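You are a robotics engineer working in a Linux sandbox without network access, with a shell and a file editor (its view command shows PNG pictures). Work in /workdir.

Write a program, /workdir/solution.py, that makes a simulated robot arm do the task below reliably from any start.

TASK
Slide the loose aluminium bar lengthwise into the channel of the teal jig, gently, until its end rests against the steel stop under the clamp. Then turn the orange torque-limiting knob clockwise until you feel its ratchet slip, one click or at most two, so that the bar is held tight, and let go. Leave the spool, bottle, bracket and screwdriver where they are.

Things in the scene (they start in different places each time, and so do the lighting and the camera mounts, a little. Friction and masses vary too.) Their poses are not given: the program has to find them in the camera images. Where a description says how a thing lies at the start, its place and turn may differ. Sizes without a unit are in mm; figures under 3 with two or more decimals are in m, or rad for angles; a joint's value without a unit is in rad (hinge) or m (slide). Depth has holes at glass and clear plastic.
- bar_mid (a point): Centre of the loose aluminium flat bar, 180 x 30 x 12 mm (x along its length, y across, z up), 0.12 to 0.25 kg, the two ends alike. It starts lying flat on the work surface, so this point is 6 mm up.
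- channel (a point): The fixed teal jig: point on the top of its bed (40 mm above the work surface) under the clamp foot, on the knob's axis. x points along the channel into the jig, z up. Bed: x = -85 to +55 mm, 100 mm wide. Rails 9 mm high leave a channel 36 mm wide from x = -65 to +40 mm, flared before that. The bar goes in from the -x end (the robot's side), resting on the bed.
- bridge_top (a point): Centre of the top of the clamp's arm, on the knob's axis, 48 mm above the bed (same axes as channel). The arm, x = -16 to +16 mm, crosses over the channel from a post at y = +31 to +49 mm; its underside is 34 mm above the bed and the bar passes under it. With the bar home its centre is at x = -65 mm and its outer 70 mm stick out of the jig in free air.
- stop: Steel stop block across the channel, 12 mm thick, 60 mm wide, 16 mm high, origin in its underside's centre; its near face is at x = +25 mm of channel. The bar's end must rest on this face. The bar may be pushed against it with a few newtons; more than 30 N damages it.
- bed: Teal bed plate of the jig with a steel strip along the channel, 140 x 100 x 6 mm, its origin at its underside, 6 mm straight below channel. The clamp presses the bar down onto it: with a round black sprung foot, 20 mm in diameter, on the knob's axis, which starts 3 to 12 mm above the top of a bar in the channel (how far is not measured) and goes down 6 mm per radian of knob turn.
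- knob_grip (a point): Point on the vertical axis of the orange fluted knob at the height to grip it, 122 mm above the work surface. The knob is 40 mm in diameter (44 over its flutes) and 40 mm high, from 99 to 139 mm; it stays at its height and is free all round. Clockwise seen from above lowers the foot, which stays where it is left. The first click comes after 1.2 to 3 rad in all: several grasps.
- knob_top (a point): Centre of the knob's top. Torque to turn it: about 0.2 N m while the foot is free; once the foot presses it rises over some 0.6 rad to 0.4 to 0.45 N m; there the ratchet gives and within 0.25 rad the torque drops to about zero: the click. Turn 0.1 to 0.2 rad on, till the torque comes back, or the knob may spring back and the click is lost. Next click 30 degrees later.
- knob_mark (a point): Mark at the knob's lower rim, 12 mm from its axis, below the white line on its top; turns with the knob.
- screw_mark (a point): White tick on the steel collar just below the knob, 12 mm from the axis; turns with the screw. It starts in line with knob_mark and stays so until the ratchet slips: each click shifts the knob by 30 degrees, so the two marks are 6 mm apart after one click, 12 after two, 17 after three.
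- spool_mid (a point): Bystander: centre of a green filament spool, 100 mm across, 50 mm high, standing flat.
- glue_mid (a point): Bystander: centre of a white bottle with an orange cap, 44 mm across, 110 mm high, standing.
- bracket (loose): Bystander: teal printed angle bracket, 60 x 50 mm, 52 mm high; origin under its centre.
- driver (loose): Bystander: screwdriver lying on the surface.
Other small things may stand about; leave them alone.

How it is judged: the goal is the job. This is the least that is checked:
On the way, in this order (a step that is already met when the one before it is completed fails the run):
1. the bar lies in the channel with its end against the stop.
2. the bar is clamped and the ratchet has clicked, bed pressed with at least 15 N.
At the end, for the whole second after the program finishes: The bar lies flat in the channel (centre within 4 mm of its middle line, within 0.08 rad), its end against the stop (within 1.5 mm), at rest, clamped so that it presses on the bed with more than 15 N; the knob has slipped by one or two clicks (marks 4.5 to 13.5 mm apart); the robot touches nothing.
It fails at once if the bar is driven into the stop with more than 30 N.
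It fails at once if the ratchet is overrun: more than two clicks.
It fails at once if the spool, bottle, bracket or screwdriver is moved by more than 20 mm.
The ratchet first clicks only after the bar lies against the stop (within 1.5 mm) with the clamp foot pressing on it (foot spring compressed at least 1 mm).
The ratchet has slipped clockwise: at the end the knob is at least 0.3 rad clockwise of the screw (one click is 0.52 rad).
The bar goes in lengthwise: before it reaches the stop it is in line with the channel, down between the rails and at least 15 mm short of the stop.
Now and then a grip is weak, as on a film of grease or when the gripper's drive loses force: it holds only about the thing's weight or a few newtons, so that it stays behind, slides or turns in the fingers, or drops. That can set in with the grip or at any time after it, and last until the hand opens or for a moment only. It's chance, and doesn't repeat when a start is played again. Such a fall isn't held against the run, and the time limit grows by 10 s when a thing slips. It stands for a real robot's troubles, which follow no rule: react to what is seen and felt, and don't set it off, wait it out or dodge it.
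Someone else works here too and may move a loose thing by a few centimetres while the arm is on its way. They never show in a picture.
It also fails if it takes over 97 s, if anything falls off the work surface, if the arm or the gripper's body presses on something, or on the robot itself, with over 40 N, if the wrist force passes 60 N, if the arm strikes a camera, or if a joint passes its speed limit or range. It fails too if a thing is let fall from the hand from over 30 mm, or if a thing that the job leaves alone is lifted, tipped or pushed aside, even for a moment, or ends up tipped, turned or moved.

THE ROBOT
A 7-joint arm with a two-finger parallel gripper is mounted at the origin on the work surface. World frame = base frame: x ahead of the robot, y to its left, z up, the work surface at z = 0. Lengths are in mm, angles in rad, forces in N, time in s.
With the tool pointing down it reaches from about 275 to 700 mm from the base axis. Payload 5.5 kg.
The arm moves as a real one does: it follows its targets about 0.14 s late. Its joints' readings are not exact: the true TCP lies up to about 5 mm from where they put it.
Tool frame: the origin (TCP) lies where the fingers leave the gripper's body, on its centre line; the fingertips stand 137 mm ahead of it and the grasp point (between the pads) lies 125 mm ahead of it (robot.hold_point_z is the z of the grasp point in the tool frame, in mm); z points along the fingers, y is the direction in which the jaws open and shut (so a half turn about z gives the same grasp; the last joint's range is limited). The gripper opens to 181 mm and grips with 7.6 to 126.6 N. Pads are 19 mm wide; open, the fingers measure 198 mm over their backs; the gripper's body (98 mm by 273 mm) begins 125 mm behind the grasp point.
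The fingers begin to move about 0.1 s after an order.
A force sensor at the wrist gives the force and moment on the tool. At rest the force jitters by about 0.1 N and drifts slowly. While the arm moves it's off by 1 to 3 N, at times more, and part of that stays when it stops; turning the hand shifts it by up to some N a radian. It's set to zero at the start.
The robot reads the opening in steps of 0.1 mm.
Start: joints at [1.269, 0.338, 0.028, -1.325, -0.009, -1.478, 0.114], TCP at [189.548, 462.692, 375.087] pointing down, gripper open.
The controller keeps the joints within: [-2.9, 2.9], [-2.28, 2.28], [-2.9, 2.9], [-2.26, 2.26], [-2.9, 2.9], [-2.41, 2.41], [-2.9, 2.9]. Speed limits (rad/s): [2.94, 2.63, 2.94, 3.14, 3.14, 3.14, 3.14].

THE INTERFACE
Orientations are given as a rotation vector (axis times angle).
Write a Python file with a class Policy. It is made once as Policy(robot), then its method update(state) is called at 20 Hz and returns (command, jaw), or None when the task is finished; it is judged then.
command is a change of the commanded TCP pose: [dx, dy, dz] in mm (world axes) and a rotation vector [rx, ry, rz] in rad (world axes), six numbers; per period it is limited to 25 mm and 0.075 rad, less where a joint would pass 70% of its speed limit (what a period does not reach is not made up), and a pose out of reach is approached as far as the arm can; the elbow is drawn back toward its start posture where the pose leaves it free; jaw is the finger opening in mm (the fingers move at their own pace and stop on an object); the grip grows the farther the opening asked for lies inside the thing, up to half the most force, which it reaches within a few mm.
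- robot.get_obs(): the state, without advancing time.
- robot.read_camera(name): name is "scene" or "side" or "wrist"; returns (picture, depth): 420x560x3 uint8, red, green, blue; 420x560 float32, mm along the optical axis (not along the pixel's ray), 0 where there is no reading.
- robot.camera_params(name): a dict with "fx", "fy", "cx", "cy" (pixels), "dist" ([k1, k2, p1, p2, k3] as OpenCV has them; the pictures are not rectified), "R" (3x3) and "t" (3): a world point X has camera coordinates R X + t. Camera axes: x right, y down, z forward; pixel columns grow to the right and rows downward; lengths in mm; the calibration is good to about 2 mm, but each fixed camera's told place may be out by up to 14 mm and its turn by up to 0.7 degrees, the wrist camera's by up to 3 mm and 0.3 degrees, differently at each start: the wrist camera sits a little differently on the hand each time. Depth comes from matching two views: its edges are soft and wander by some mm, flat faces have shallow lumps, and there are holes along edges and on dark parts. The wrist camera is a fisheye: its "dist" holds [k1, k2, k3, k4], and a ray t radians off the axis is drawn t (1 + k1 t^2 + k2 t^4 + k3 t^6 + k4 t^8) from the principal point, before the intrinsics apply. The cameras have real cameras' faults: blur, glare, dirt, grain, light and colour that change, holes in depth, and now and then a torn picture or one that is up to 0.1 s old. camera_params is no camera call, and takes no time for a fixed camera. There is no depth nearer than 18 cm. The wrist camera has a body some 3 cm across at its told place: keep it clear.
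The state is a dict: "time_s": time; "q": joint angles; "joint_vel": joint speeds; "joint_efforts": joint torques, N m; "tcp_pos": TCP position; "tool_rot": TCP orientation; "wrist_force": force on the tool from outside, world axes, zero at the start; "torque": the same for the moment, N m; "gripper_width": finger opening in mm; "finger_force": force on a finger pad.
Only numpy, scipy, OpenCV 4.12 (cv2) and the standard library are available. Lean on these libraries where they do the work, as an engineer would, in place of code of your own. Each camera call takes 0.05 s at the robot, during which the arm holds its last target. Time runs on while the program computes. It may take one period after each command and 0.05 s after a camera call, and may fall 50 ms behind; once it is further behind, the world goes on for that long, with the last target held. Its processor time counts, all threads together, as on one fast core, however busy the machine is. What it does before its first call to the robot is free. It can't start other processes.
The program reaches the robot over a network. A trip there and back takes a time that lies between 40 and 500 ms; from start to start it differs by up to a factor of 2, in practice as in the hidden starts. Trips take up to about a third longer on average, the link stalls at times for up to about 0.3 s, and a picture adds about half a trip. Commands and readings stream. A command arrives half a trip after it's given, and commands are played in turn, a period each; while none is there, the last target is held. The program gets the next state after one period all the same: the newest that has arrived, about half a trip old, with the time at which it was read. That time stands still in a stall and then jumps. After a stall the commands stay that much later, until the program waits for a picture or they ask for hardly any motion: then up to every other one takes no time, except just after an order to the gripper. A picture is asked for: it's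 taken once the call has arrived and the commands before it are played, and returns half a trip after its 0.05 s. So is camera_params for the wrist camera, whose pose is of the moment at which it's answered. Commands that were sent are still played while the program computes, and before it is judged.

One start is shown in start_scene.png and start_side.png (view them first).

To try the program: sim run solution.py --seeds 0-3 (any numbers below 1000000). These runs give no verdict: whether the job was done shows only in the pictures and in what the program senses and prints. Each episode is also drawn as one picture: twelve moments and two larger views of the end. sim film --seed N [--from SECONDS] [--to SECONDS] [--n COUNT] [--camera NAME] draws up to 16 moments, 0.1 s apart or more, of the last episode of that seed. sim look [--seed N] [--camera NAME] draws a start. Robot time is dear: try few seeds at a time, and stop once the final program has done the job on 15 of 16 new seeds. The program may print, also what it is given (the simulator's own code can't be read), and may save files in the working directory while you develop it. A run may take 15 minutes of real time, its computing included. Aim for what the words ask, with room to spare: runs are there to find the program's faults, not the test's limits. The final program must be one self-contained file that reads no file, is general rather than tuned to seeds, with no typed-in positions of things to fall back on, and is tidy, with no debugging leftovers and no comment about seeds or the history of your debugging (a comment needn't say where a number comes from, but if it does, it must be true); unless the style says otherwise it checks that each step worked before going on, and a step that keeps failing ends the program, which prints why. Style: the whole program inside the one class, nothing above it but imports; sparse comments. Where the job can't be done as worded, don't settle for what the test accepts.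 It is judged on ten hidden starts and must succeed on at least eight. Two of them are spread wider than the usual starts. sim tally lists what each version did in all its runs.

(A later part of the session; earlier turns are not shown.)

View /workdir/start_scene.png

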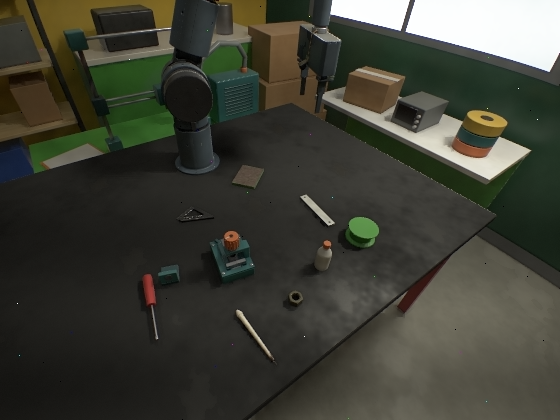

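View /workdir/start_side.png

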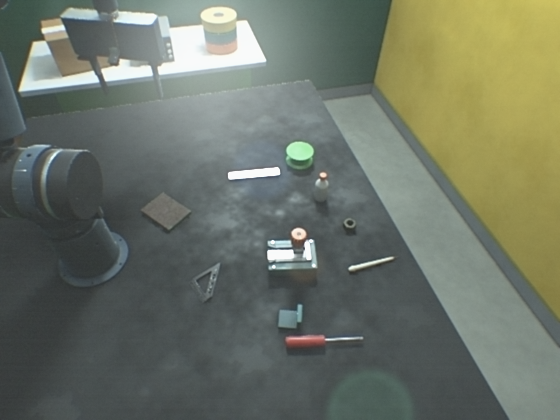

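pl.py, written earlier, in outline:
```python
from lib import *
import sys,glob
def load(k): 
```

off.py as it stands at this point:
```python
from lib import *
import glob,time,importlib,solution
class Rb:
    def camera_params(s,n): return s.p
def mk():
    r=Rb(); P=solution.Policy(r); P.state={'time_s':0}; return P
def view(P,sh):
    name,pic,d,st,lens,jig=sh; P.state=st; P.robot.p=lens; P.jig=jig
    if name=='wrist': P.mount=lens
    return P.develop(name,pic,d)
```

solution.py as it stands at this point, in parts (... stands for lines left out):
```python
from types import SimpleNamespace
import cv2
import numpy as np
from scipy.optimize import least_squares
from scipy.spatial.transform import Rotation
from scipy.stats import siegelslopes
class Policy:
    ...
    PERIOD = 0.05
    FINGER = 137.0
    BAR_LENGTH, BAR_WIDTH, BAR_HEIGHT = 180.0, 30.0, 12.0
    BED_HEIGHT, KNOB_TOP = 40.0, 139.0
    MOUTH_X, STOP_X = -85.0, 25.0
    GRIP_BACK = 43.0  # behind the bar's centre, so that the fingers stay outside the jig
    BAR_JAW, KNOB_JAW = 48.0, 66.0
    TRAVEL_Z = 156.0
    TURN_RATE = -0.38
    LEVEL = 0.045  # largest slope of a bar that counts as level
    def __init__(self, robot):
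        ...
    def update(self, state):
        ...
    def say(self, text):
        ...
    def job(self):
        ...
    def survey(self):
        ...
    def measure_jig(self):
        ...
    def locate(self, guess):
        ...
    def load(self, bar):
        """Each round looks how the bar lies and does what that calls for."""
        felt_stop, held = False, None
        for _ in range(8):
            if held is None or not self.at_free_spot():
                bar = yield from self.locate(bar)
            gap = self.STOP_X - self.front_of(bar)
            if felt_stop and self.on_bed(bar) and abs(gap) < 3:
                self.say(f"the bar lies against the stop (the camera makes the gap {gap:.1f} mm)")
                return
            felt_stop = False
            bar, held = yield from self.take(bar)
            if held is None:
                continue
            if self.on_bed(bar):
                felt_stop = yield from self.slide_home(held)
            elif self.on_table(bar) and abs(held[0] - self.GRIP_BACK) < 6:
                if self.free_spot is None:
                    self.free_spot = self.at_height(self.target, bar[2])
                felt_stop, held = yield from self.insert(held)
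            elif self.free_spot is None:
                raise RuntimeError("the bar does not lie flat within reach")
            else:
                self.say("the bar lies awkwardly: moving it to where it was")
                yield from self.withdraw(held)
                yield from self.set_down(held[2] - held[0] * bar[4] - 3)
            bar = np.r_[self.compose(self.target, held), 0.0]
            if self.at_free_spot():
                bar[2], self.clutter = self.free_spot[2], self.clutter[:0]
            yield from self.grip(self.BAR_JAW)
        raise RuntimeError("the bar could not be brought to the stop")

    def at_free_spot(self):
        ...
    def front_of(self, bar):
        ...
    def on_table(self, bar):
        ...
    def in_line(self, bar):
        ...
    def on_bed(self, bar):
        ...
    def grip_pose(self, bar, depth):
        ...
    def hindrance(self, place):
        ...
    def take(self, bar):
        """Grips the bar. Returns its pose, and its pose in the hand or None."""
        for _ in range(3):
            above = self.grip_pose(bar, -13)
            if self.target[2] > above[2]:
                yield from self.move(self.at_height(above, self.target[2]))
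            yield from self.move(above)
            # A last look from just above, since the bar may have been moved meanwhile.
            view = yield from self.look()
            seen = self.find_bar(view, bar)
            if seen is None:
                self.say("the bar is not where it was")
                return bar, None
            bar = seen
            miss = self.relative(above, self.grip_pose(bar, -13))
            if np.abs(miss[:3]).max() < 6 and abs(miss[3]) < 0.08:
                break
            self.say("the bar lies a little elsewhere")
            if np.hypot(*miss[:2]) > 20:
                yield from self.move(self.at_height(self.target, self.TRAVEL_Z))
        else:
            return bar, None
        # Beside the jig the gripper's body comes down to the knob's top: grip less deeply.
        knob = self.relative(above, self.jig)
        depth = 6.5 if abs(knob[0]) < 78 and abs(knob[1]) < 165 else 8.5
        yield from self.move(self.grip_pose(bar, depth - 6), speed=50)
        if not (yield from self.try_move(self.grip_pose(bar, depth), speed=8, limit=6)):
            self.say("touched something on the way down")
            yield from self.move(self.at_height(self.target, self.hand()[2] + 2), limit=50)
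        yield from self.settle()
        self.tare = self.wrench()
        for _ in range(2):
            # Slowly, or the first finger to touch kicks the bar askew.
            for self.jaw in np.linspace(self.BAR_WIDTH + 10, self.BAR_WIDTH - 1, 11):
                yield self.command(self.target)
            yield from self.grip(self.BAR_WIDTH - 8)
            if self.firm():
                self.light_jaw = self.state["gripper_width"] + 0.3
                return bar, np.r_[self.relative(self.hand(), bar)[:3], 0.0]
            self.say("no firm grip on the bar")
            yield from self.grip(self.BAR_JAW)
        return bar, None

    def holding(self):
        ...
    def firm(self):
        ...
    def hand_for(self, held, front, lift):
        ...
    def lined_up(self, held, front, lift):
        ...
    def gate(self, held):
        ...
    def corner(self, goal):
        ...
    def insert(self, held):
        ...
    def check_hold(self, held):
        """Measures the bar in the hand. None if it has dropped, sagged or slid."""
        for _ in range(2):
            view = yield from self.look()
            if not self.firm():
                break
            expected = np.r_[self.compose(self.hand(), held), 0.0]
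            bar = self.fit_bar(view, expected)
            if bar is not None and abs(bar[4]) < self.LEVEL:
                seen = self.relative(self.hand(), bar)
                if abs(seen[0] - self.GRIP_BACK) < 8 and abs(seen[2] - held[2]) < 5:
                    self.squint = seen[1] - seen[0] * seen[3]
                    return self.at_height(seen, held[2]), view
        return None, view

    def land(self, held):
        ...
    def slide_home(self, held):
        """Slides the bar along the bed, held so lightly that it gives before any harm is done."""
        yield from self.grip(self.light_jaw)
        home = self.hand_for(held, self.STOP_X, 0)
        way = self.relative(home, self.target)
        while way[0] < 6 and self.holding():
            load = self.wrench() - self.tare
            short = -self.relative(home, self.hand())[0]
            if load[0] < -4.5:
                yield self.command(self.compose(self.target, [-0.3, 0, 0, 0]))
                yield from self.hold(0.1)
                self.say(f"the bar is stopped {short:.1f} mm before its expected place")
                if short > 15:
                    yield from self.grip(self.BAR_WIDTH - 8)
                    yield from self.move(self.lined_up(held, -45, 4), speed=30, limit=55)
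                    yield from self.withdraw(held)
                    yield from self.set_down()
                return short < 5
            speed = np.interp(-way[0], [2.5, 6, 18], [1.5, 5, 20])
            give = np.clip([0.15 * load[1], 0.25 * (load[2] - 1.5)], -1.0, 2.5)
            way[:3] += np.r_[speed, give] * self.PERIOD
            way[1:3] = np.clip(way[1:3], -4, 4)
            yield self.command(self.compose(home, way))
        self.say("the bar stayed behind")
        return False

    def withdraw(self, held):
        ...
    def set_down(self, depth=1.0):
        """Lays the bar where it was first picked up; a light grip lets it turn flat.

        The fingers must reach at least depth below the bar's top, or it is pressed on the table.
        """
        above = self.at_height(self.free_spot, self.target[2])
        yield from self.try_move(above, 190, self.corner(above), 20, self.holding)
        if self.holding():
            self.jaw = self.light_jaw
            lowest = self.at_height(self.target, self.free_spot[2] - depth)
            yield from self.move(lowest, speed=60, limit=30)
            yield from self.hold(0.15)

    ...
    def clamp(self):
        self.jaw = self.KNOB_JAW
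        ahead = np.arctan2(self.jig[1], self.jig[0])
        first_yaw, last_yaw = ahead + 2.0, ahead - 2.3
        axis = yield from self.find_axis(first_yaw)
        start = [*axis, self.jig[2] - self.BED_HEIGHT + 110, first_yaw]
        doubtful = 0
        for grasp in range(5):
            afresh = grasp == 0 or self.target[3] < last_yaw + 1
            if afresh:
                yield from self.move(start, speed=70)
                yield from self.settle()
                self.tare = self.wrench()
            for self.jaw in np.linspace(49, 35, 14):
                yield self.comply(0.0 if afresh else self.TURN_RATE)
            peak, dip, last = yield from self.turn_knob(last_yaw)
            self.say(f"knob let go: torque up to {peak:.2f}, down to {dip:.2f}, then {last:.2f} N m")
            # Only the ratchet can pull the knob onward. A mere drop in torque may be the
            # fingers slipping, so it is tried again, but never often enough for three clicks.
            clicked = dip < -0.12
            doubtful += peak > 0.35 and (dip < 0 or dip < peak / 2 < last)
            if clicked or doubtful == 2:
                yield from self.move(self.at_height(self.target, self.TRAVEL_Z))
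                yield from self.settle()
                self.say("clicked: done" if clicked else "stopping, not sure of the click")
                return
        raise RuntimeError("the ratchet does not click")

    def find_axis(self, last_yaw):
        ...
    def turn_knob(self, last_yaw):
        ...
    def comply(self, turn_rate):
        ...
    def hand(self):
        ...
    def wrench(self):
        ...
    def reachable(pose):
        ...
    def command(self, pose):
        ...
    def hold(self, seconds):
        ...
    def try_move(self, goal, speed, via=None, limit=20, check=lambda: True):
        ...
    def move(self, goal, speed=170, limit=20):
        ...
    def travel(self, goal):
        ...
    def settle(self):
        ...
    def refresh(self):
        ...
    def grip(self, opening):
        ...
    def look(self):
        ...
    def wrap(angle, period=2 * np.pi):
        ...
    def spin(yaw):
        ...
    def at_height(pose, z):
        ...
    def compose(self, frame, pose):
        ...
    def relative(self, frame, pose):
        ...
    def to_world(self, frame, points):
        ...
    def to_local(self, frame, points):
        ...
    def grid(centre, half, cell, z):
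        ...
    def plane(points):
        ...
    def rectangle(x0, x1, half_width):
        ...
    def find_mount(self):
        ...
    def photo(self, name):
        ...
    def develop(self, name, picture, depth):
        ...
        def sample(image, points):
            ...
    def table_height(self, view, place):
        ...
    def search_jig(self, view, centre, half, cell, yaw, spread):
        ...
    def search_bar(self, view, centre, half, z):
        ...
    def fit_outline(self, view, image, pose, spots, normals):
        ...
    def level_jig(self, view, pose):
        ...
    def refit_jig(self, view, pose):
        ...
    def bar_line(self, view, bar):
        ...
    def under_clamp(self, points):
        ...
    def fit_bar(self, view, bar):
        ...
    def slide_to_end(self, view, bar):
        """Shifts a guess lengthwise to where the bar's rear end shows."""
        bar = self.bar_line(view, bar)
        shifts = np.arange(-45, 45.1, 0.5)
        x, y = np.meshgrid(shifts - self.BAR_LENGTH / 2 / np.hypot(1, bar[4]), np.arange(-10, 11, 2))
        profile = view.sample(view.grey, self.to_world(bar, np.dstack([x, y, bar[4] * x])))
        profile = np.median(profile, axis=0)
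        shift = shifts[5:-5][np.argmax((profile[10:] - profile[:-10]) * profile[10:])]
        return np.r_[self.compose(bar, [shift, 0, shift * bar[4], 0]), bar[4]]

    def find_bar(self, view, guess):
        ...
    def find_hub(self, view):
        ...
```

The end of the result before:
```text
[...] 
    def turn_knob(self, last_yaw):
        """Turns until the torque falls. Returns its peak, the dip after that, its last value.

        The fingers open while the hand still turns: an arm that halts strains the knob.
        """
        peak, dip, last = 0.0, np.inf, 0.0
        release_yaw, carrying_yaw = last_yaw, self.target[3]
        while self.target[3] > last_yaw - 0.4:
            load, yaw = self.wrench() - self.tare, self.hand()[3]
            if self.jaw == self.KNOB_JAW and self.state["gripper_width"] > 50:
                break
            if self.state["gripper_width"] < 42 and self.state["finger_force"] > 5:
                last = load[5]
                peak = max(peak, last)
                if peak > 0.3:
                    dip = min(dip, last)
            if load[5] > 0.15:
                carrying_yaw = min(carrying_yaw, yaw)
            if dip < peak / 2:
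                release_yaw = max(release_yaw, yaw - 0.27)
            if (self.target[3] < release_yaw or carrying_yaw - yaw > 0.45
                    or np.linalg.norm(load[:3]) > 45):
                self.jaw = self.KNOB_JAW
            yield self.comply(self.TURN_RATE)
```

```bash
cd /workdir; python3 - <<'E'
s=open('/workdir/solution.py').read()
def rep(a,b,n=1):
    global s
    assert s.count(a)==n,(a,s.count(a))
    s=s.replace(a,b)
rep("""        above = self.at_height(self.free_spot, self.target[2])
        yield from self.try_move(above, 190, self.corner(above), 20, self.holding)
        if self.holding():
            self.jaw = self.light_jaw
            lowest = self.at_height(self.target, self.free_spot[2] - depth)
            yield from self.move(lowest, speed=60, limit=30)
            yield from self.hold(0.15)
""","""        for _ in range(2):
            above = self.at_height(self.free_spot, self.target[2])
            if (yield from self.try_move(above, 190, self.corner(above), 20, self.holding)):
                self.jaw = self.light_jaw
                yield from self.move(self.free_spot - [0, 0, depth, 0], speed=60, limit=30)
                yield from self.hold(0.15)
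                return
            if not self.holding():
                return
            yield from self.move(self.target + [0, 0, 25, 0], speed=60, limit=40)
        raise RuntimeError("the bar catches on something on the way back")
""")
rep("held so lightly that it gives before any harm is done.","held lightly so that it can give in the fingers.")
rep('''            self.say(f"knob let go: torque up to {peak:.2f}, down to {dip:.2f}, then {last:.2f} N m")''','''            self.say(f"knob let go: torque up to {peak:.2f}, down to {dip:.2f}, then {last:.2f}")''')
rep("""        shifts = np.arange(-45, 45.1, 0.5)
        x, y = np.meshgrid(shifts - self.BAR_LENGTH / 2 / np.hypot(1, bar[4]), np.arange(-10, 11, 2))
""","""        shifts = np.arange(-45, 45.1, 0.5)
        half = self.BAR_LENGTH / 2 / np.hypot(1, bar[4])
        x, y = np.meshgrid(shifts - half, np.arange(-10, 11, 2))
""")
open('/workdir/solution.py','w').write(s)
E
awk 'length>100' solution.py; sim run solution.py --seeds 100-107
```

```text
seed 100: ran (44.28 s, 1.25 s of it while the program computed)
  peaks (forces smoothed over 0.04 s; joint_speed as a share of its limit): {'wrist_N': 20.89, 'joint_speed': 0.37}
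  printed:
      4.7 s  jig at (543, -111, 42), turned -0.28
     27.9 s  the bar is stopped 0.6 mm before its expected place
     30.0 s  the bar lies against the stop (the camera makes the gap 2.6 mm)
     41.8 s  knob let go: torque up to 0.44, down to -0.22, then 0.40
     43.0 s  clicked: done
seed 101: ran (45.45 s, 1.5 s of it while the program computed)
  peaks (forces smoothed over 0.04 s; joint_speed as a share of its limit): {'wrist_N': 11.1, 'joint_speed': 0.37}
  printed:
      5.3 s  jig at (656, -55, 44), turned 0.03
     28.9 s  the bar is stopped -0.3 mm before its expected place
     31.3 s  the bar lies against the stop (the camera makes the gap 0.3 mm)
     43.0 s  knob let go: torque up to 0.42, down to -0.23, then 0.37
     44.1 s  clicked: done
seed 102: ran (49.07 s, 1.68 s of it while the program computed)
  peaks (forces smoothed over 0.04 s; joint_speed as a share of its limit): {'wrist_N': 11.5, 'joint_speed': 0.36}; upsets: ['bar was moved 26 mm at 7.8 s']
  printed:
      5.8 s  jig at (559, -221, 40), turned -0.14
     32.4 s  the bar is stopped 0.4 mm before its expected place
     34.7 s  the bar lies against the stop (the camera makes the gap 0.5 mm)
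     46.7 s  knob let go: torque up to 0.44, down to -0.23, then 0.41
     47.7 s  clicked: done
seed 103: ran (49.23 s, 1.57 s of it while the program computed)
  peaks (forces smoothed over 0.04 s; joint_speed as a share of its limit): {'wrist_N': 25.03, 'joint_speed': 0.37}; upsets: ['bar was moved 18 mm at 3.7 s']
  printed:
      5.3 s  jig at (603, -140, 42), turned 0.17
     30.9 s  the bar is stopped -1.8 mm before its expected place
     33.0 s  the bar lies against the stop (the camera makes the gap 1.2 mm)
     46.8 s  knob let go: torque up to 0.43, down to -0.24, then 0.39
     47.9 s  clicked: done
seed 104: ran (45.08 s, 1.47 s of it while the program computed)
  peaks (forces smoothed over 0.04 s; joint_speed as a share of its limit): {'wrist_N': 24.16, 'joint_speed': 0.37}
  printed:
      5.0 s  jig at (586, -128, 44), turned -0.23
     29.2 s  the bar is stopped -0.6 mm before its expected place
     31.4 s  the bar lies against the stop (the camera makes the gap 1.0 mm)
     42.6 s  knob let go: torque up to 0.45, down to -0.23, then 0.42
     43.7 s  clicked: done
seed 105: ran (48.34 s, 1.48 s of it while the program computed)
  peaks (forces smoothed over 0.04 s; joint_speed as a share of its limit): {'wrist_N': 13.54, 'joint_speed': 0.37}; upsets: ['bar was moved 29 mm at 6.0 s']
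  printed:
      5.1 s  jig at (669, -33, 44), turned -0.02
     30.1 s  the bar is stopped -1.2 mm before its expected place
     32.2 s  the bar lies against the stop (the camera makes the gap 0.1 mm)
     45.9 s  knob let go: torque up to 0.44, down to -0.22, then 0.41
     47.0 s  clicked: done
seed 106: ran (50.63 s, 1.32 s of it while the program computed)
  peaks (forces smoothed over 0.04 s; joint_speed as a share of its limit): {'wrist_N': 11.59, 'joint_speed': 0.37}
  printed:
      5.3 s  jig at (596, -99, 45), turned -0.05
     30.9 s  the bar is stopped -0.8 mm before its expected place
     33.2 s  the bar lies against the stop (the camera makes the gap -0.2 mm)
     48.1 s  knob let go: torque up to 0.45, down to -0.23, then 0.42
     49.3 s  clicked: done
seed 107: ran (45.33 s, 1.4 s of it while the program computed)
  peaks (forces smoothed over 0.04 s; joint_speed as a share of its limit): {'wrist_N': 13.92, 'joint_speed': 0.36}
  printed:
      5.5 s  jig at (529, -172, 41), turned 0.11
     28.6 s  the bar is stopped 1.1 mm before its expected place
     30.8 s  the bar lies against the stop (the camera makes the gap 2.7 mm)
     42.9 s  knob let go: torque up to 0.42, down to -0.25, then 0.40
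     44.0 s  clicked: done
seed 100 drawn, picture: /workdir/pics/film_52_100.png
seed 101 drawn, picture: /workdir/pics/film_52_101.png
seed 102 drawn, picture: /workdir/pics/film_52_102.png
seed 103 drawn, picture: /workdir/pics/film_52_103.png
seed 104 drawn, picture: /workdir/pics/film_52_104.png
seed 105 drawn, picture: /workdir/pics/film_52_105.png
seed 106 drawn, picture: /workdir/pics/film_52_106.png
seed 107 drawn, picture: /workdir/pics/film_52_107.png
8 run
```

```bash
cd /workdir; cat > again.py <<'E'

Dev=Policy
class Policy(Dev):
    def clamp(s):
        bar=np.r_[s.compose(s.jig,[-65,0,12,0]),0]
        bar=yield from s.locate(bar); s.say('gap %.2f'%(25-s.front_of(bar)))
        bar,held=yield from s.take(bar); s.say('gap low %.2f'%(25-s.front_of(bar)))
        p0=s.hand(); yield from s.grip(s.light_jaw); t=s.wrench(); p0=s.hand()
        for i in range(200):
            f=(s.wrench()-t)[0]
            if i%4==0: s.say('push x %.2f F %.1f'%(s.relative(p0,s.hand())[0],f))
            if f<-6: break
            yield s.command(s.compose(s.target,[0.04,0,0,0]))
        yield from s.grip(48)
        bar=yield from s.locate(bar); s.say('gap %.2f'%(25-s.front_of(bar)))
E
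cat solution.py dev_tail.py again.py > dev.py; sim run dev.py --seeds 100 > e1 & sim run dev.py --seeds 107 > e2; wait; cat e1 e2 | grep -v "line True"
```

```text
seed 100: ran (40.65 s, 1.38 s of it while the program computed)
  peaks (forces smoothed over 0.04 s; joint_speed as a share of its limit): {'wrist_N': 22.38, 'joint_speed': 0.25}
  printed:
      4.7 s        fit jig [542.59, -111.58, 41.8, -0.28] [1.0, 1.0, 1.0, 1.0]
      4.7 s  jig at (543, -112, 42), turned -0.28
      6.7 s        fit bar [572.59, 74.15, 12.75, 0.1] [1.0, 1.0, 1.0, 1.0]
      8.8 s        fit bar [571.9, 75.69, 12.91, 0.1] [1.0, 1.0, 1.0, 1.0]
     13.5 s        fit bar [572.64, 76.47, 69.93, 0.09] [0.86, 0.96, 1.0, 1.0]
     16.4 s        fit bar [360.39, -59.12, 70.35, -0.29] [0.89, 1.0, 1.0, 1.0]
     16.4 s        fit jig [541.16, -111.66, 40.4, -0.28] [0.82, 1.0, 0.4, 0.6]
     20.6 s        land [0.24, 0.34, -0.22, -0.0] held [43.498, 0.382, 8.586, -0.013]
     28.1 s  the bar is stopped 0.2 mm before its expected place
     30.3 s        fit jig [541.11, -111.31, 40.4, -0.28] [1.0, 1.0, 1.0, 1.0]
     30.3 s        fit bar [476.48, -92.19, 52.4, -0.28] [1.0, 1.0, 1.0, 0.0]
     30.3 s  the bar lies against the stop (the camera makes the gap 2.4 mm)
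     30.9 s        fit jig [541.24, -111.59, 40.4, -0.28] [1.0, 1.0, 0.9, 1.0]
     30.9 s        fit bar [476.78, -92.17, 52.4, -0.28] [1.0, 1.0, 1.0, 0.0]
     30.9 s  gap 2.31
     32.4 s        fit bar [477.15, -92.65, 52.4, -0.28] [1.0, 1.0, 1.0, 0.0]
     35.4 s  gap low 1.82
     35.8 s  push x 0.00 F 0.0
     36.0 s  push x -0.10 F 0.1
     36.2 s  push x -0.16 F 0.2
     36.4 s  push x -0.23 F 0.4
     36.6 s  push x -0.31 F 0.4
     36.8 s  push x -0.40 F 0.5
     39.3 s        fit jig [541.1, -111.67, 40.4, -0.28] [1.0, 1.0, 1.0, 1.0]
     39.3 s        fit bar [476.88, -92.22, 52.4, -0.28] [1.0, 1.0, 1.0, 0.0]
     39.3 s  gap 2.09
    data/r_220266630.pkl
seed 100 drawn, picture: /workdir/pics/film_53_100.png
1 run
seed 107: ran (43.36 s, 1.23 s of it while the program computed)
  peaks (forces smoothed over 0.04 s; joint_speed as a share of its limit): {'wrist_N': 19.8, 'joint_speed': 0.29}
  printed:
      5.2 s        fit jig [529.2, -172.44, 41.15, 0.11] [1.0, 1.0, 1.0, 1.0]
      5.2 s  jig at (529, -172, 41), turned 0.11
      7.4 s        fit bar [416.29, 121.69, 10.78, 0.31] [1.0, 1.0, 1.0, 1.0]
      9.4 s        fit bar [416.83, 120.82, 11.48, 0.31] [1.0, 1.0, 1.0, 1.0]
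     14.1 s        fit bar [417.78, 121.36, 69.21, 0.31] [0.86, 1.0, 1.0, 1.0]
     17.4 s        fit bar [340.78, -191.76, 68.35, 0.11] [0.86, 1.0, 1.0, 1.0]
     17.4 s        fit jig [529.53, -171.57, 39.41, 0.1] [0.82, 1.0, 0.9, 0.3]
     21.5 s        land [0.19, 0.22, 0.02, -0.0] held [43.968, 0.098, 8.528, 0.006]
     27.7 s  the bar is stopped 2.4 mm before its expected place
     29.9 s        fit jig [527.45, -172.26, 39.41, 0.11] [1.0, 1.0, 1.0, 1.0]
     29.9 s        fit bar [460.02, -178.39, 51.41, 0.1] [1.0, 1.0, 0.8, 0.0]
     29.9 s  the bar lies against the stop (the camera makes the gap 2.7 mm)
     30.5 s        fit jig [527.59, -172.37, 39.41, 0.11] [1.0, 1.0, 1.0, 1.0]
     30.5 s        fit bar [460.26, -178.32, 51.41, 0.1] [1.0, 1.0, 0.8, 0.0]
     30.5 s  gap 2.59
     32.0 s        fit bar [460.84, -178.53, 51.41, 0.1] [1.0, 1.0, 1.0, 0.0]
     35.1 s  gap low 2.03
     35.5 s  push x 0.00 F 0.0
     35.7 s  push x 0.01 F -0.3
     35.8 s  push x 0.01 F -0.4
     36.1 s  push x -0.02 F 1.4
     36.3 s  push x -0.08 F 2.8
     36.5 s  push x -0.12 F 3.1
     36.6 s  push x -0.14 F 3.2
     36.9 s  push x -0.18 F 3.5
     37.1 s  push x -0.21 F 3.6
     37.3 s  push x -0.26 F 3.8
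     37.5 s  push x -0.31 F 3.8
     37.7 s  push x -0.35 F 4.5
     37.9 s  push x -0.39 F 4.3
     38.1 s  push x -0.45 F 4.5
     38.3 s  push x -0.49 F 4.6
     38.5 s  push x -0.53 F 4.8
     38.7 s  push x -0.53 F 3.8
     38.9 s  push x -0.47 F 0.9
     39.1 s  push x -0.45 F -1.5
     39.3 s  push x -0.27 F -3.2
     39.5 s  push x -0.19 F -4.8
     39.7 s  push x -0.12 F -6.2
     42.0 s        fit jig [526.71, -171.73, 39.41, 0.11] [1.0, 1.0, 1.0, 1.0]
     42.0 s        fit bar [459.08, -176.61, 51.41, 0.1] [1.0, 1.0, 0.6, 0.0]
     42.0 s  gap 2.77
    data/r_220269916.pkl
seed 107 drawn, picture: /workdir/pics/film_54_107.png
1 run
```

```bash
cd /workdir; cat > t3.py <<'E'
from pl import *
from off import *
T=[]
for f in sorted(glob.glob('data/r_*.pkl'))[1:]:
    log,sh,said=load(f); ts=[a for a,b in said if 'is stopped' in b]
    if not ts: continue
    t=ts[0]; L=[l for l in log if t-7<l[0]['time_s']<t+0.5]; tt=np.array([l[0]['time_s'] for l in L]); W=np.array([l[4] for l in L]); H=np.array([l[3] for l in L])
    pre=(tt<t-1.2); g=[b for a,b in said if 'lies against' in b][0][-8:]
    print(f[-10:],'slide: minFx %.1f maxFz %.1f | last 1s before: Fx %.1f Fz %.1f| contact: minFx %.1f maxFz %.1f'%(W[pre,0].min(),W[pre,2].max(),W[pre&(tt>t-2),0].mean(),W[pre&(tt>t-2),2].mean(),W[:,0].min(),W[~pre,2].max()),'ff %.0f'%L[len(L)//2][0]['finger_force'],g)
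    if f in ('data/r_220266630.pkl','data/r_220269916.pkl'):
        x=(H[:,:3]-H[-1,:3])@np.array([np.cos(H[-1,3]),np.sin(H[-1,3]),0]); T.append(plot([('F',W[:,:3],None),('x',x,(-8,1))],tt))
cv2.imwrite('m.png',np.vstack(T))
T=[]
for f in ('data/r_220266630.pkl','data/r_220269916.pkl','data/r_220084345.pkl'):
    log,sh,said=load(f); t=[a for a,b in said if 'lies against' in b][0]
    s=[x for x in sh if abs(x[3]['time_s']-t)<.01][0]; P=mk(); v=view(P,s); P.refit_jig(v,P.jig)
    g=P.to_world(P.jig,P.grid([-130,0],60,.25,12.)); im=cv2.cvtColor(v.sample(v.grey,g).astype(np.uint8),cv2.COLOR_GRAY2BGR)
    cv2.rectangle(im,(140,180),(600,300),(0,0,255)); T.append(im)
cv2.imwrite('m2.png',np.hstack(T))
E
python3 t3.py
```

View /workdir/m.png

View /workdir/m2.png

```text
249175.pkl slide: minFx -1.3 maxFz 2.1 | last 1s before: Fx -0.4 Fz -0.9| contact: minFx -6.1 maxFz 2.9 ff 18  1.4 mm)
252552.pkl slide: minFx -1.2 maxFz 1.4 | last 1s before: Fx -0.5 Fz -1.2| contact: minFx -7.7 maxFz 5.4 ff 17 -0.5 mm)
267005.pkl slide: minFx -1.9 maxFz 1.5 | last 1s before: Fx -0.6 Fz -0.8| contact: minFx -6.8 maxFz 5.1 ff 15  1.4 mm)
382308.pkl slide: minFx -1.0 maxFz 3.1 | last 1s before: Fx -0.1 Fz -0.6| contact: minFx -5.9 maxFz 2.6 ff 12 -0.5 mm)
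382590.pkl slide: minFx -1.3 maxFz 3.5 | last 1s before: Fx -0.4 Fz -0.3| contact: minFx -6.7 maxFz 3.4 ff 17  1.6 mm)
382793.pkl slide: minFx -1.4 maxFz 2.7 | last 1s before: Fx -0.5 Fz -0.2| contact: minFx -6.6 maxFz 3.7 ff 15  1.3 mm)
383724.pkl slide: minFx -0.8 maxFz 2.4 | last 1s before: Fx -0.1 Fz -1.0| contact: minFx -6.6 maxFz 2.9 ff 23  1.2 mm)
425214.pkl slide: minFx -1.6 maxFz 2.1 | last 1s before: Fx -0.8 Fz -1.1| contact: minFx -7.4 maxFz 1.9 ff 19 -0.2 mm)
427728.pkl slide: minFx -1.4 maxFz 4.0 | last 1s before: Fx -0.5 Fz -0.6| contact: minFx -6.9 maxFz 5.1 ff 18  2.8 mm)
505544.pkl slide: minFx -0.9 maxFz 2.7 | last 1s before: Fx 0.1 Fz -1.0| contact: minFx -5.8 maxFz 2.1 ff 20 -1.0 mm)
519058.pkl slide: minFx -1.1 maxFz 3.1 | last 1s before: Fx -0.4 Fz 0.0| contact: minFx -6.4 maxFz 3.4 ff 21  0.9 mm)
535549.pkl slide: minFx -1.7 maxFz 3.1 | last 1s before: Fx -0.7 Fz -0.4| contact: minFx -6.9 maxFz 3.3 ff 18  2.0 mm)
556072.pkl slide: minFx -1.7 maxFz 2.2 | last 1s before: Fx -0.8 Fz -0.2| contact: minFx -6.3 maxFz 2.5 ff 21  1.3 mm)
760726.pkl slide: minFx -1.0 maxFz 3.2 | last 1s before: Fx 0.1 Fz -0.6| contact: minFx -6.1 maxFz 2.3 ff 20 -0.2 mm)
781969.pkl slide: minFx -1.8 maxFz 5.2 | last 1s before: Fx -0.7 Fz 2.1| contact: minFx -5.9 maxFz 5.3 ff 20  1.1 mm)
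783172.pkl slide: minFx -1.0 maxFz 2.5 | last 1s before: Fx -0.3 Fz 0.2| contact: minFx -6.7 maxFz 4.3 ff 15  0.3 mm)
821428.pkl slide: minFx -1.2 maxFz 2.5 | last 1s before: Fx -0.4 Fz -0.3| contact: minFx -7.0 maxFz 3.2 ff 20  0.7 mm)
986714.pkl slide: minFx -0.9 maxFz 2.9 | last 1s before: Fx -0.0 Fz -0.5| contact: minFx -6.0 maxFz 2.7 ff 17 -0.2 mm)
995670.pkl slide: minFx -1.2 maxFz 3.6 | last 1s before: Fx -0.4 Fz 0.7| contact: minFx -6.3 maxFz 4.3 ff 17  0.3 mm)
005812.pkl slide: minFx -1.0 maxFz 2.8 | last 1s before: Fx -0.2 Fz -0.3| contact: minFx -6.7 maxFz 3.8 ff 12  1.1 mm)
012295.pkl slide: minFx -1.7 maxFz 2.9 | last 1s before: Fx -0.8 Fz -0.7| contact: minFx -7.7 maxFz 4.1 ff 18  0.3 mm)
084345.pkl slide: minFx -0.8 maxFz 1.9 | last 1s before: Fx -0.1 Fz -0.9| contact: minFx -6.2 maxFz 2.2 ff 23  0.2 mm)
085299.pkl slide: minFx -1.0 maxFz 3.2 | last 1s before: Fx -0.2 Fz 1.6| contact: minFx -6.2 maxFz 4.4 ff 28  1.8 mm)
266630.pkl slide: minFx -1.8 maxFz 2.0 | last 1s before: Fx -0.7 Fz -1.0| contact: minFx -7.3 maxFz 4.0 ff 12  2.4 mm)
269916.pkl slide: minFx -1.2 maxFz 1.4 | last 1s before: Fx -0.4 Fz -1.2| contact: minFx -6.5 maxFz 3.8 ff 12  2.7 mm)
```

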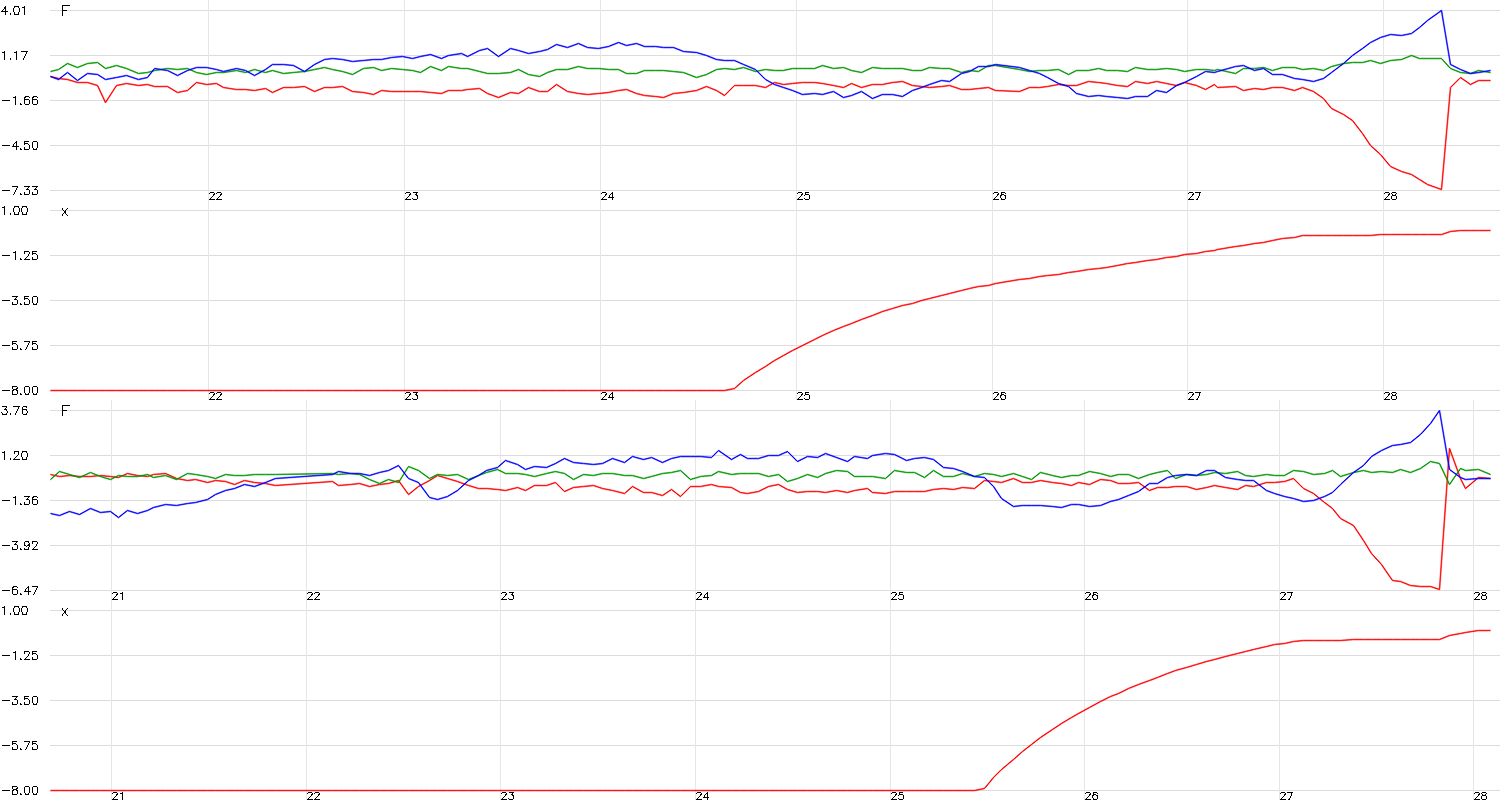

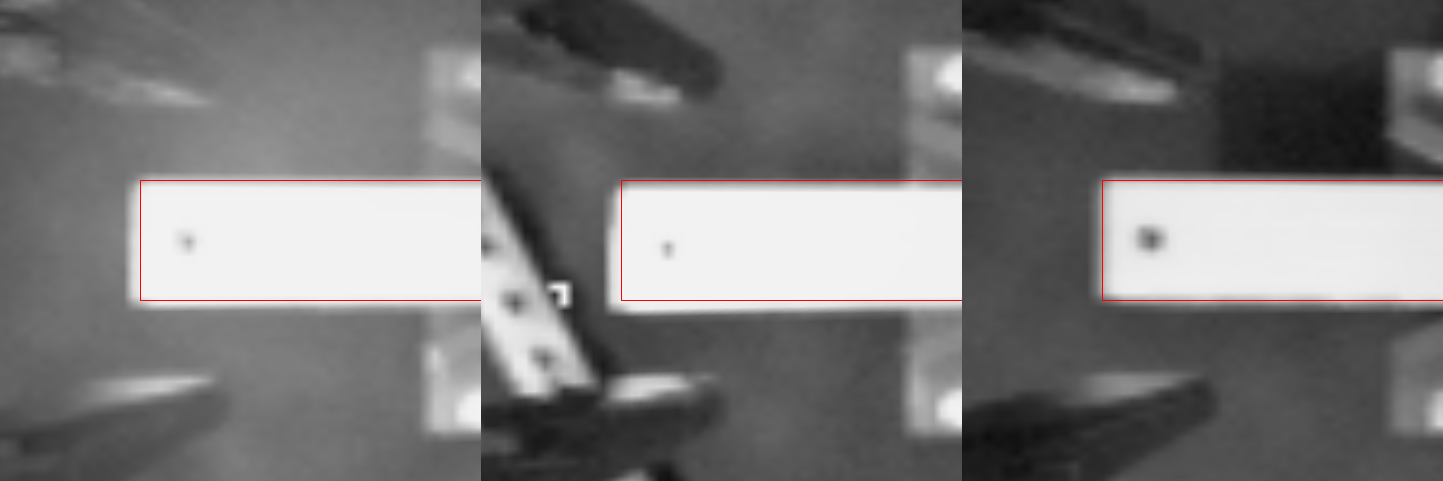

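```bash
cd /workdir; python3 - <<'E'
s=open('/workdir/solution.py').read()
def rep(a,b,n=1):
    global s
    assert s.count(a)==n,(a,s.count(a))
    s=s.replace(a,b)
rep("""            if felt_stop and self.on_bed(bar) and abs(gap) < 3:
""","""            # Touch is the fine test. The camera's is coarse: glare swells the bar's end.
            if felt_stop and self.on_bed(bar) and -3 < gap < 5:
""")
rep("[2.5, 6, 18]","[3.5, 7, 19]")
open('/workdir/solution.py','w').write(s)
E
sim run solution.py --seeds 200-207 | grep -v drawn
```

```text
seed 200: ran (46.22 s, 1.43 s of it while the program computed)
  peaks (forces smoothed over 0.04 s; joint_speed as a share of its limit): {'wrist_N': 8.37, 'joint_speed': 0.37}
  printed:
      5.2 s  jig at (623, -159, 43), turned -0.20
     28.5 s  the bar is stopped 1.2 mm before its expected place
     30.7 s  the bar lies against the stop (the camera makes the gap 2.2 mm)
     43.7 s  knob let go: torque up to 0.45, down to -0.23, then 0.39
     44.9 s  clicked: done
seed 201: ran (47.49 s, 1.78 s of it while the program computed)
  peaks (forces smoothed over 0.04 s; joint_speed as a share of its limit): {'wrist_N': 8.02, 'joint_speed': 0.37}
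  printed:
      6.0 s  jig at (653, -159, 44), turned 0.02
     29.3 s  the bar is stopped 1.7 mm before its expected place
     31.5 s  the bar lies against the stop (the camera makes the gap 1.1 mm)
     45.0 s  knob let go: torque up to 0.45, down to -0.22, then 0.41
     46.1 s  clicked: done
seed 202: ran (51.64 s, 1.74 s of it while the program computed)
  peaks (forces smoothed over 0.04 s; joint_speed as a share of its limit): {'wrist_N': 17.3, 'joint_speed': 0.37}
  printed:
      6.1 s  jig at (636, -229, 42), turned 0.08
     32.6 s  the bar is stopped -0.2 mm before its expected place
     34.8 s  the bar lies against the stop (the camera makes the gap 0.3 mm)
     49.2 s  knob let go: torque up to 0.45, down to -0.23, then 0.32
     50.3 s  clicked: done
seed 203: ran (48.97 s, 1.33 s of it while the program computed)
  peaks (forces smoothed over 0.04 s; joint_speed as a share of its limit): {'wrist_N': 14.43, 'joint_speed': 0.37}; upsets: ['bar was moved 23 mm at 6.3 s']
  printed:
      5.1 s  jig at (670, -59, 41), turned -0.17
     29.7 s  the bar is stopped 0.8 mm before its expected place
     31.9 s  the bar lies against the stop (the camera makes the gap 1.4 mm)
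     46.3 s  knob let go: torque up to 0.44, down to -0.23, then 0.41
     47.6 s  clicked: done
seed 204: ran (46.48 s, 1.42 s of it while the program computed)
  peaks (forces smoothed over 0.04 s; joint_speed as a share of its limit): {'wrist_N': 8.29, 'joint_speed': 0.37}
  printed:
      4.4 s  jig at (610, 32, 42), turned -0.17
     28.2 s  the bar is stopped -1.2 mm before its expected place
     30.4 s  the bar lies against the stop (the camera makes the gap 1.0 mm)
     44.0 s  knob let go: torque up to 0.45, down to -0.22, then 0.42
     45.1 s  clicked: done
seed 205: ran (46.22 s, 1.6 s of it while the program computed)
  peaks (forces smoothed over 0.04 s; joint_speed as a share of its limit): {'wrist_N': 20.28, 'joint_speed': 0.37}; upsets: ['bar was moved 21 mm at 4.0 s']
  printed:
      5.7 s  jig at (640, -134, 45), turned -0.20
     29.4 s  the bar is stopped -1.0 mm before its expected place
     31.7 s  the bar lies against the stop (the camera makes the gap 0.5 mm)
     43.9 s  knob let go: torque up to 0.44, down to -0.23, then 0.41
     44.9 s  clicked: done
seed 206: ran (48.33 s, 1.58 s of it while the program computed)
  peaks (forces smoothed over 0.04 s; joint_speed as a share of its limit): {'wrist_N': 11.0, 'joint_speed': 0.37}; upsets: ['bar was moved 22 mm at 7.0 s']
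  printed:
      5.4 s  jig at (554, -149, 41), turned -0.12
     30.7 s  the bar is stopped 0.6 mm before its expected place
     32.8 s  the bar lies against the stop (the camera makes the gap 2.1 mm)
     45.9 s  knob let go: torque up to 0.46, down to -0.20, then 0.41
     47.0 s  clicked: done
seed 207: ran (47.04 s, 1.97 s of it while the program computed)
  peaks (forces smoothed over 0.04 s; joint_speed as a share of its limit): {'wrist_N': 36.33, 'joint_speed': 0.37}; upsets: ['bar was moved 16 mm at 3.9 s']
  printed:
      5.6 s  jig at (670, -35, 43), turned 0.01
     29.5 s  the bar is stopped -0.7 mm before its expected place
     31.7 s  the bar lies against the stop (the camera makes the gap 0.2 mm)
     44.7 s  knob let go: torque up to 0.45, down to -0.23, then 0.39
     45.7 s  clicked: done
8 run
```

```bash
cd /workdir; sim run solution.py --seeds 208-215 | grep -v drawn; python3 - <<'E'
import cv2,glob,numpy as np,re
T=[]
for s in range(200,216):
    f=max(glob.glob(f'pics/film_*_{s}.png'),key=lambda n:int(n.split('_')[1])); i=cv2.imread(f)[675:,600:]
    i=i[100:400,130:530].copy(); cv2.putText(i,str(s),(5,20),0,.6,(0,255,255),2); T.append(i)
cv2.imwrite('m.png',np.vstack([np.hstack(T[k:k+4]) for k in range(0,16,4)]))
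E
sim tally solution.py
```

View /workdir/m.png

```text
seed 208: ran (47.73 s, 1.38 s of it while the program computed)
  peaks (forces smoothed over 0.04 s; joint_speed as a share of its limit): {'wrist_N': 11.22, 'joint_speed': 0.37}
  printed:
      4.8 s  jig at (572, -81, 44), turned -0.00
     31.5 s  the bar is stopped -0.8 mm before its expected place
     33.7 s  the bar lies against the stop (the camera makes the gap 0.4 mm)
     45.2 s  knob let go: torque up to 0.46, down to -0.22, then 0.39
     46.4 s  clicked: done
seed 209: ran (46.46 s, 1.52 s of it while the program computed)
  peaks (forces smoothed over 0.04 s; joint_speed as a share of its limit): {'wrist_N': 10.49, 'joint_speed': 0.37}
  printed:
      4.9 s  jig at (567, -69, 43), turned -0.29
     29.4 s  the bar is stopped -0.4 mm before its expected place
     31.6 s  the bar lies against the stop (the camera makes the gap 0.3 mm)
     43.8 s  knob let go: torque up to 0.44, down to -0.23, then 0.41
     45.1 s  clicked: done
seed 210: ran (48.42 s, 1.43 s of it while the program computed)
  peaks (forces smoothed over 0.04 s; joint_speed as a share of its limit): {'wrist_N': 12.57, 'joint_speed': 0.36}; upsets: ['bar was moved 23 mm at 3.5 s']
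  printed:
      5.2 s  jig at (538, -157, 43), turned 0.04
     29.8 s  the bar is stopped -0.4 mm before its expected place
     32.1 s  the bar lies against the stop (the camera makes the gap -0.1 mm)
     46.0 s  knob let go: torque up to 0.45, down to -0.22, then 0.38
     47.1 s  clicked: done
seed 211: ran (49.31 s, 1.75 s of it while the program computed)
  peaks (forces smoothed over 0.04 s; joint_speed as a share of its limit): {'wrist_N': 10.24, 'joint_speed': 0.37}; upsets: ['bar was moved 22 mm at 6.8 s']
  printed:
      5.4 s  jig at (656, -33, 41), turned 0.05
     13.3 s  no firm grip on the bar
     31.7 s  the bar is stopped 1.4 mm before its expected place
     33.8 s  the bar lies against the stop (the camera makes the gap 3.3 mm)
     46.8 s  knob let go: torque up to 0.45, down to -0.22, then 0.39
     48.0 s  clicked: done
seed 212: ran (49.89 s, 1.12 s of it while the program computed)
  peaks (forces smoothed over 0.04 s; joint_speed as a share of its limit): {'wrist_N': 10.43, 'joint_speed': 0.37}
  printed:
      5.4 s  jig at (640, -230, 44), turned 0.13
     31.5 s  the bar is stopped -1.4 mm before its expected place
     33.7 s  the bar lies against the stop (the camera makes the gap 0.8 mm)
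     47.5 s  knob let go: torque up to 0.45, down to -0.22, then 0.42
     48.6 s  clicked: done
seed 213: ran (47.53 s, 1.93 s of it while the program computed)
  peaks (forces smoothed over 0.04 s; joint_speed as a share of its limit): {'wrist_N': 8.34, 'joint_speed': 0.37}
  printed:
      5.9 s  jig at (662, -89, 44), turned -0.09
     31.5 s  the bar is stopped -0.3 mm before its expected place
     33.7 s  the bar lies against the stop (the camera makes the gap 0.8 mm)
     45.1 s  knob let go: torque up to 0.44, down to -0.23, then 0.40
     46.2 s  clicked: done
seed 214: ran (48.73 s, 1.77 s of it while the program computed)
  peaks (forces smoothed over 0.04 s; joint_speed as a share of its limit): {'wrist_N': 12.38, 'joint_speed': 0.37}; upsets: ['bar was moved 24 mm at 6.3 s']
  printed:
      5.0 s  jig at (515, -38, 42), turned 0.19
     32.3 s  the bar is stopped -1.0 mm before its expected place
     34.5 s  the bar lies against the stop (the camera makes the gap 0.1 mm)
     46.3 s  knob let go: torque up to 0.44, down to -0.24, then 0.40
     47.4 s  clicked: done
seed 215: ran (51.07 s, 1.13 s of it while the program computed)
  peaks (forces smoothed over 0.04 s; joint_speed as a share of its limit): {'wrist_N': 9.15, 'joint_speed': 0.37}; upsets: ['bar was moved 25 mm at 7.1 s']
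  printed:
      5.7 s  jig at (591, -270, 42), turned 0.17
     33.1 s  the bar is stopped 0.0 mm before its expected place
     35.3 s  the bar lies against the stop (the camera makes the gap 1.2 mm)
     48.5 s  knob let go: torque up to 0.46, down to -0.21, then 0.33
     49.7 s  clicked: done
8 run
versions 1-15: 35 runs
version 16, dev_15.py: 1 runs, on seeds 15; peak wrist force 10 N, highest fall 0 mm, largest shift of a thing to be left alone 0 mm
version 17, dev_10.py: 1 runs, on seeds 10; peak wrist force 53 N, highest fall 16 mm, largest shift of a thing to be left alone 5 mm
version 18, dev_14.py: 1 runs, on seeds 14; peak wrist force 14 N, highest fall 0 mm, largest shift of a thing to be left alone 0 mm
version 19, dev_13.py: 1 runs, on seeds 13; peak wrist force 9 N, highest fall 0 mm, largest shift of a thing to be left alone 0 mm
version 20, dev_14.py: 1 runs, on seeds 14; peak wrist force 14 N, highest fall 0 mm, largest shift of a thing to be left alone 0 mm
version 21, dev_10.py: 1 runs, on seeds 10; peak wrist force 16 N, highest fall 13 mm, largest shift of a thing to be left alone 0 mm
version 22, dev_16.py: 1 runs, on seeds 16; peak wrist force 13 N, highest fall 7 mm, largest shift of a thing to be left alone 0 mm
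version 23, dev_17.py: 1 runs, on seeds 17; peak wrist force 12 N, highest fall 0 mm, largest shift of a thing to be left alone 0 mm
version 24, dev_18.py: 1 runs, on seeds 18; peak wrist force 10 N, highest fall 0 mm, largest shift of a thing to be left alone 0 mm
version 25, solution.py: 8 runs, on seeds 100-107; peak wrist force 25 N, highest fall 0 mm, largest shift of a thing to be left alone 0 mm
version 26, dev.py: 2 runs, on seeds 100,107; peak wrist force 22 N, highest fall 0 mm, largest shift of a thing to be left alone 0 mm
version 27, solution.py as it stands: 16 runs, on seeds 200-215; peak wrist force 36 N, highest fall 0 mm, largest shift of a thing to be left alone 0 mm
```

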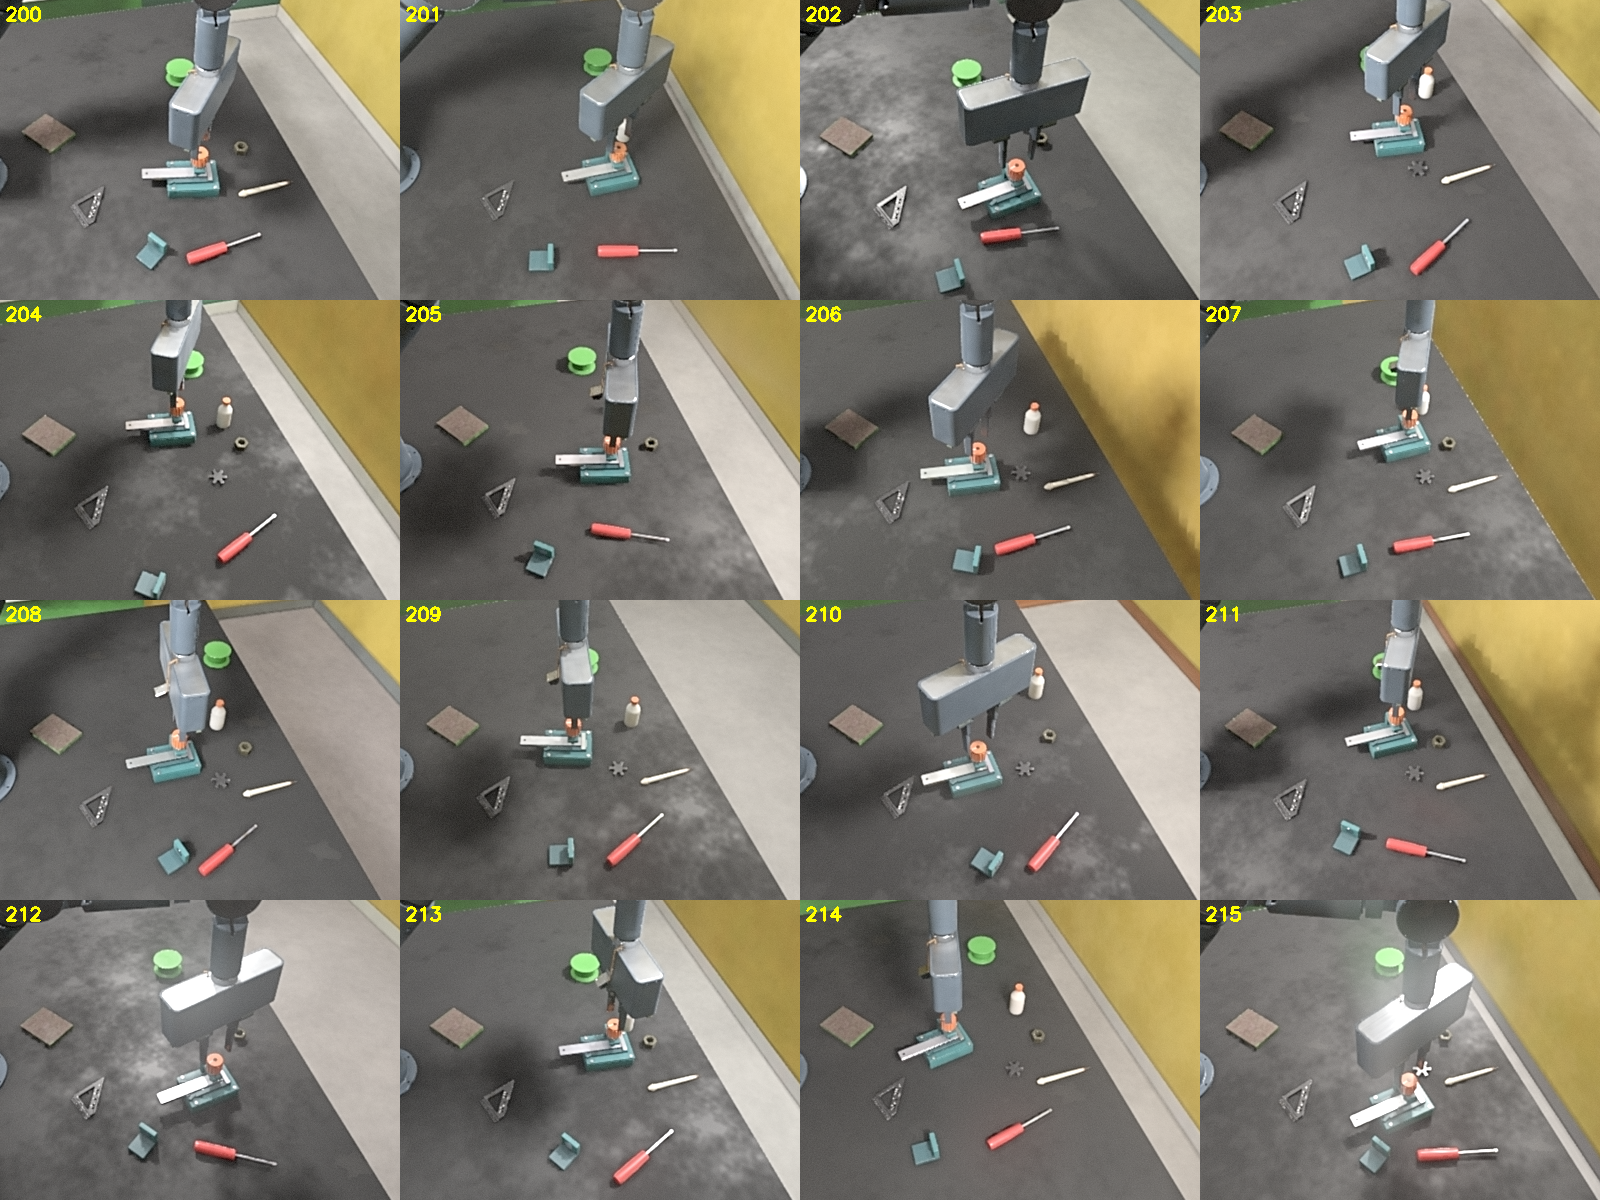

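```bash
cd /workdir; rm -rf data __pycache__ dev*.py probe*.py t[0-9].py v[0-9].py k.py lib.py off.py pl.py fault.py edge.py again.py go*.sh of_*.txt o.txt a[1-4] e1 e2 e17 e18 a.png b.png c.png m.png m2.png; ls; sim tally solution.py | tail -1
```

```text
pics
solution.py
start_scene.png
start_side.png
version 27, solution.py as it stands: 16 runs, on seeds 200-215; peak wrist force 36 N, highest fall 0 mm, largest shift of a thing to be left alone 0 mm
```

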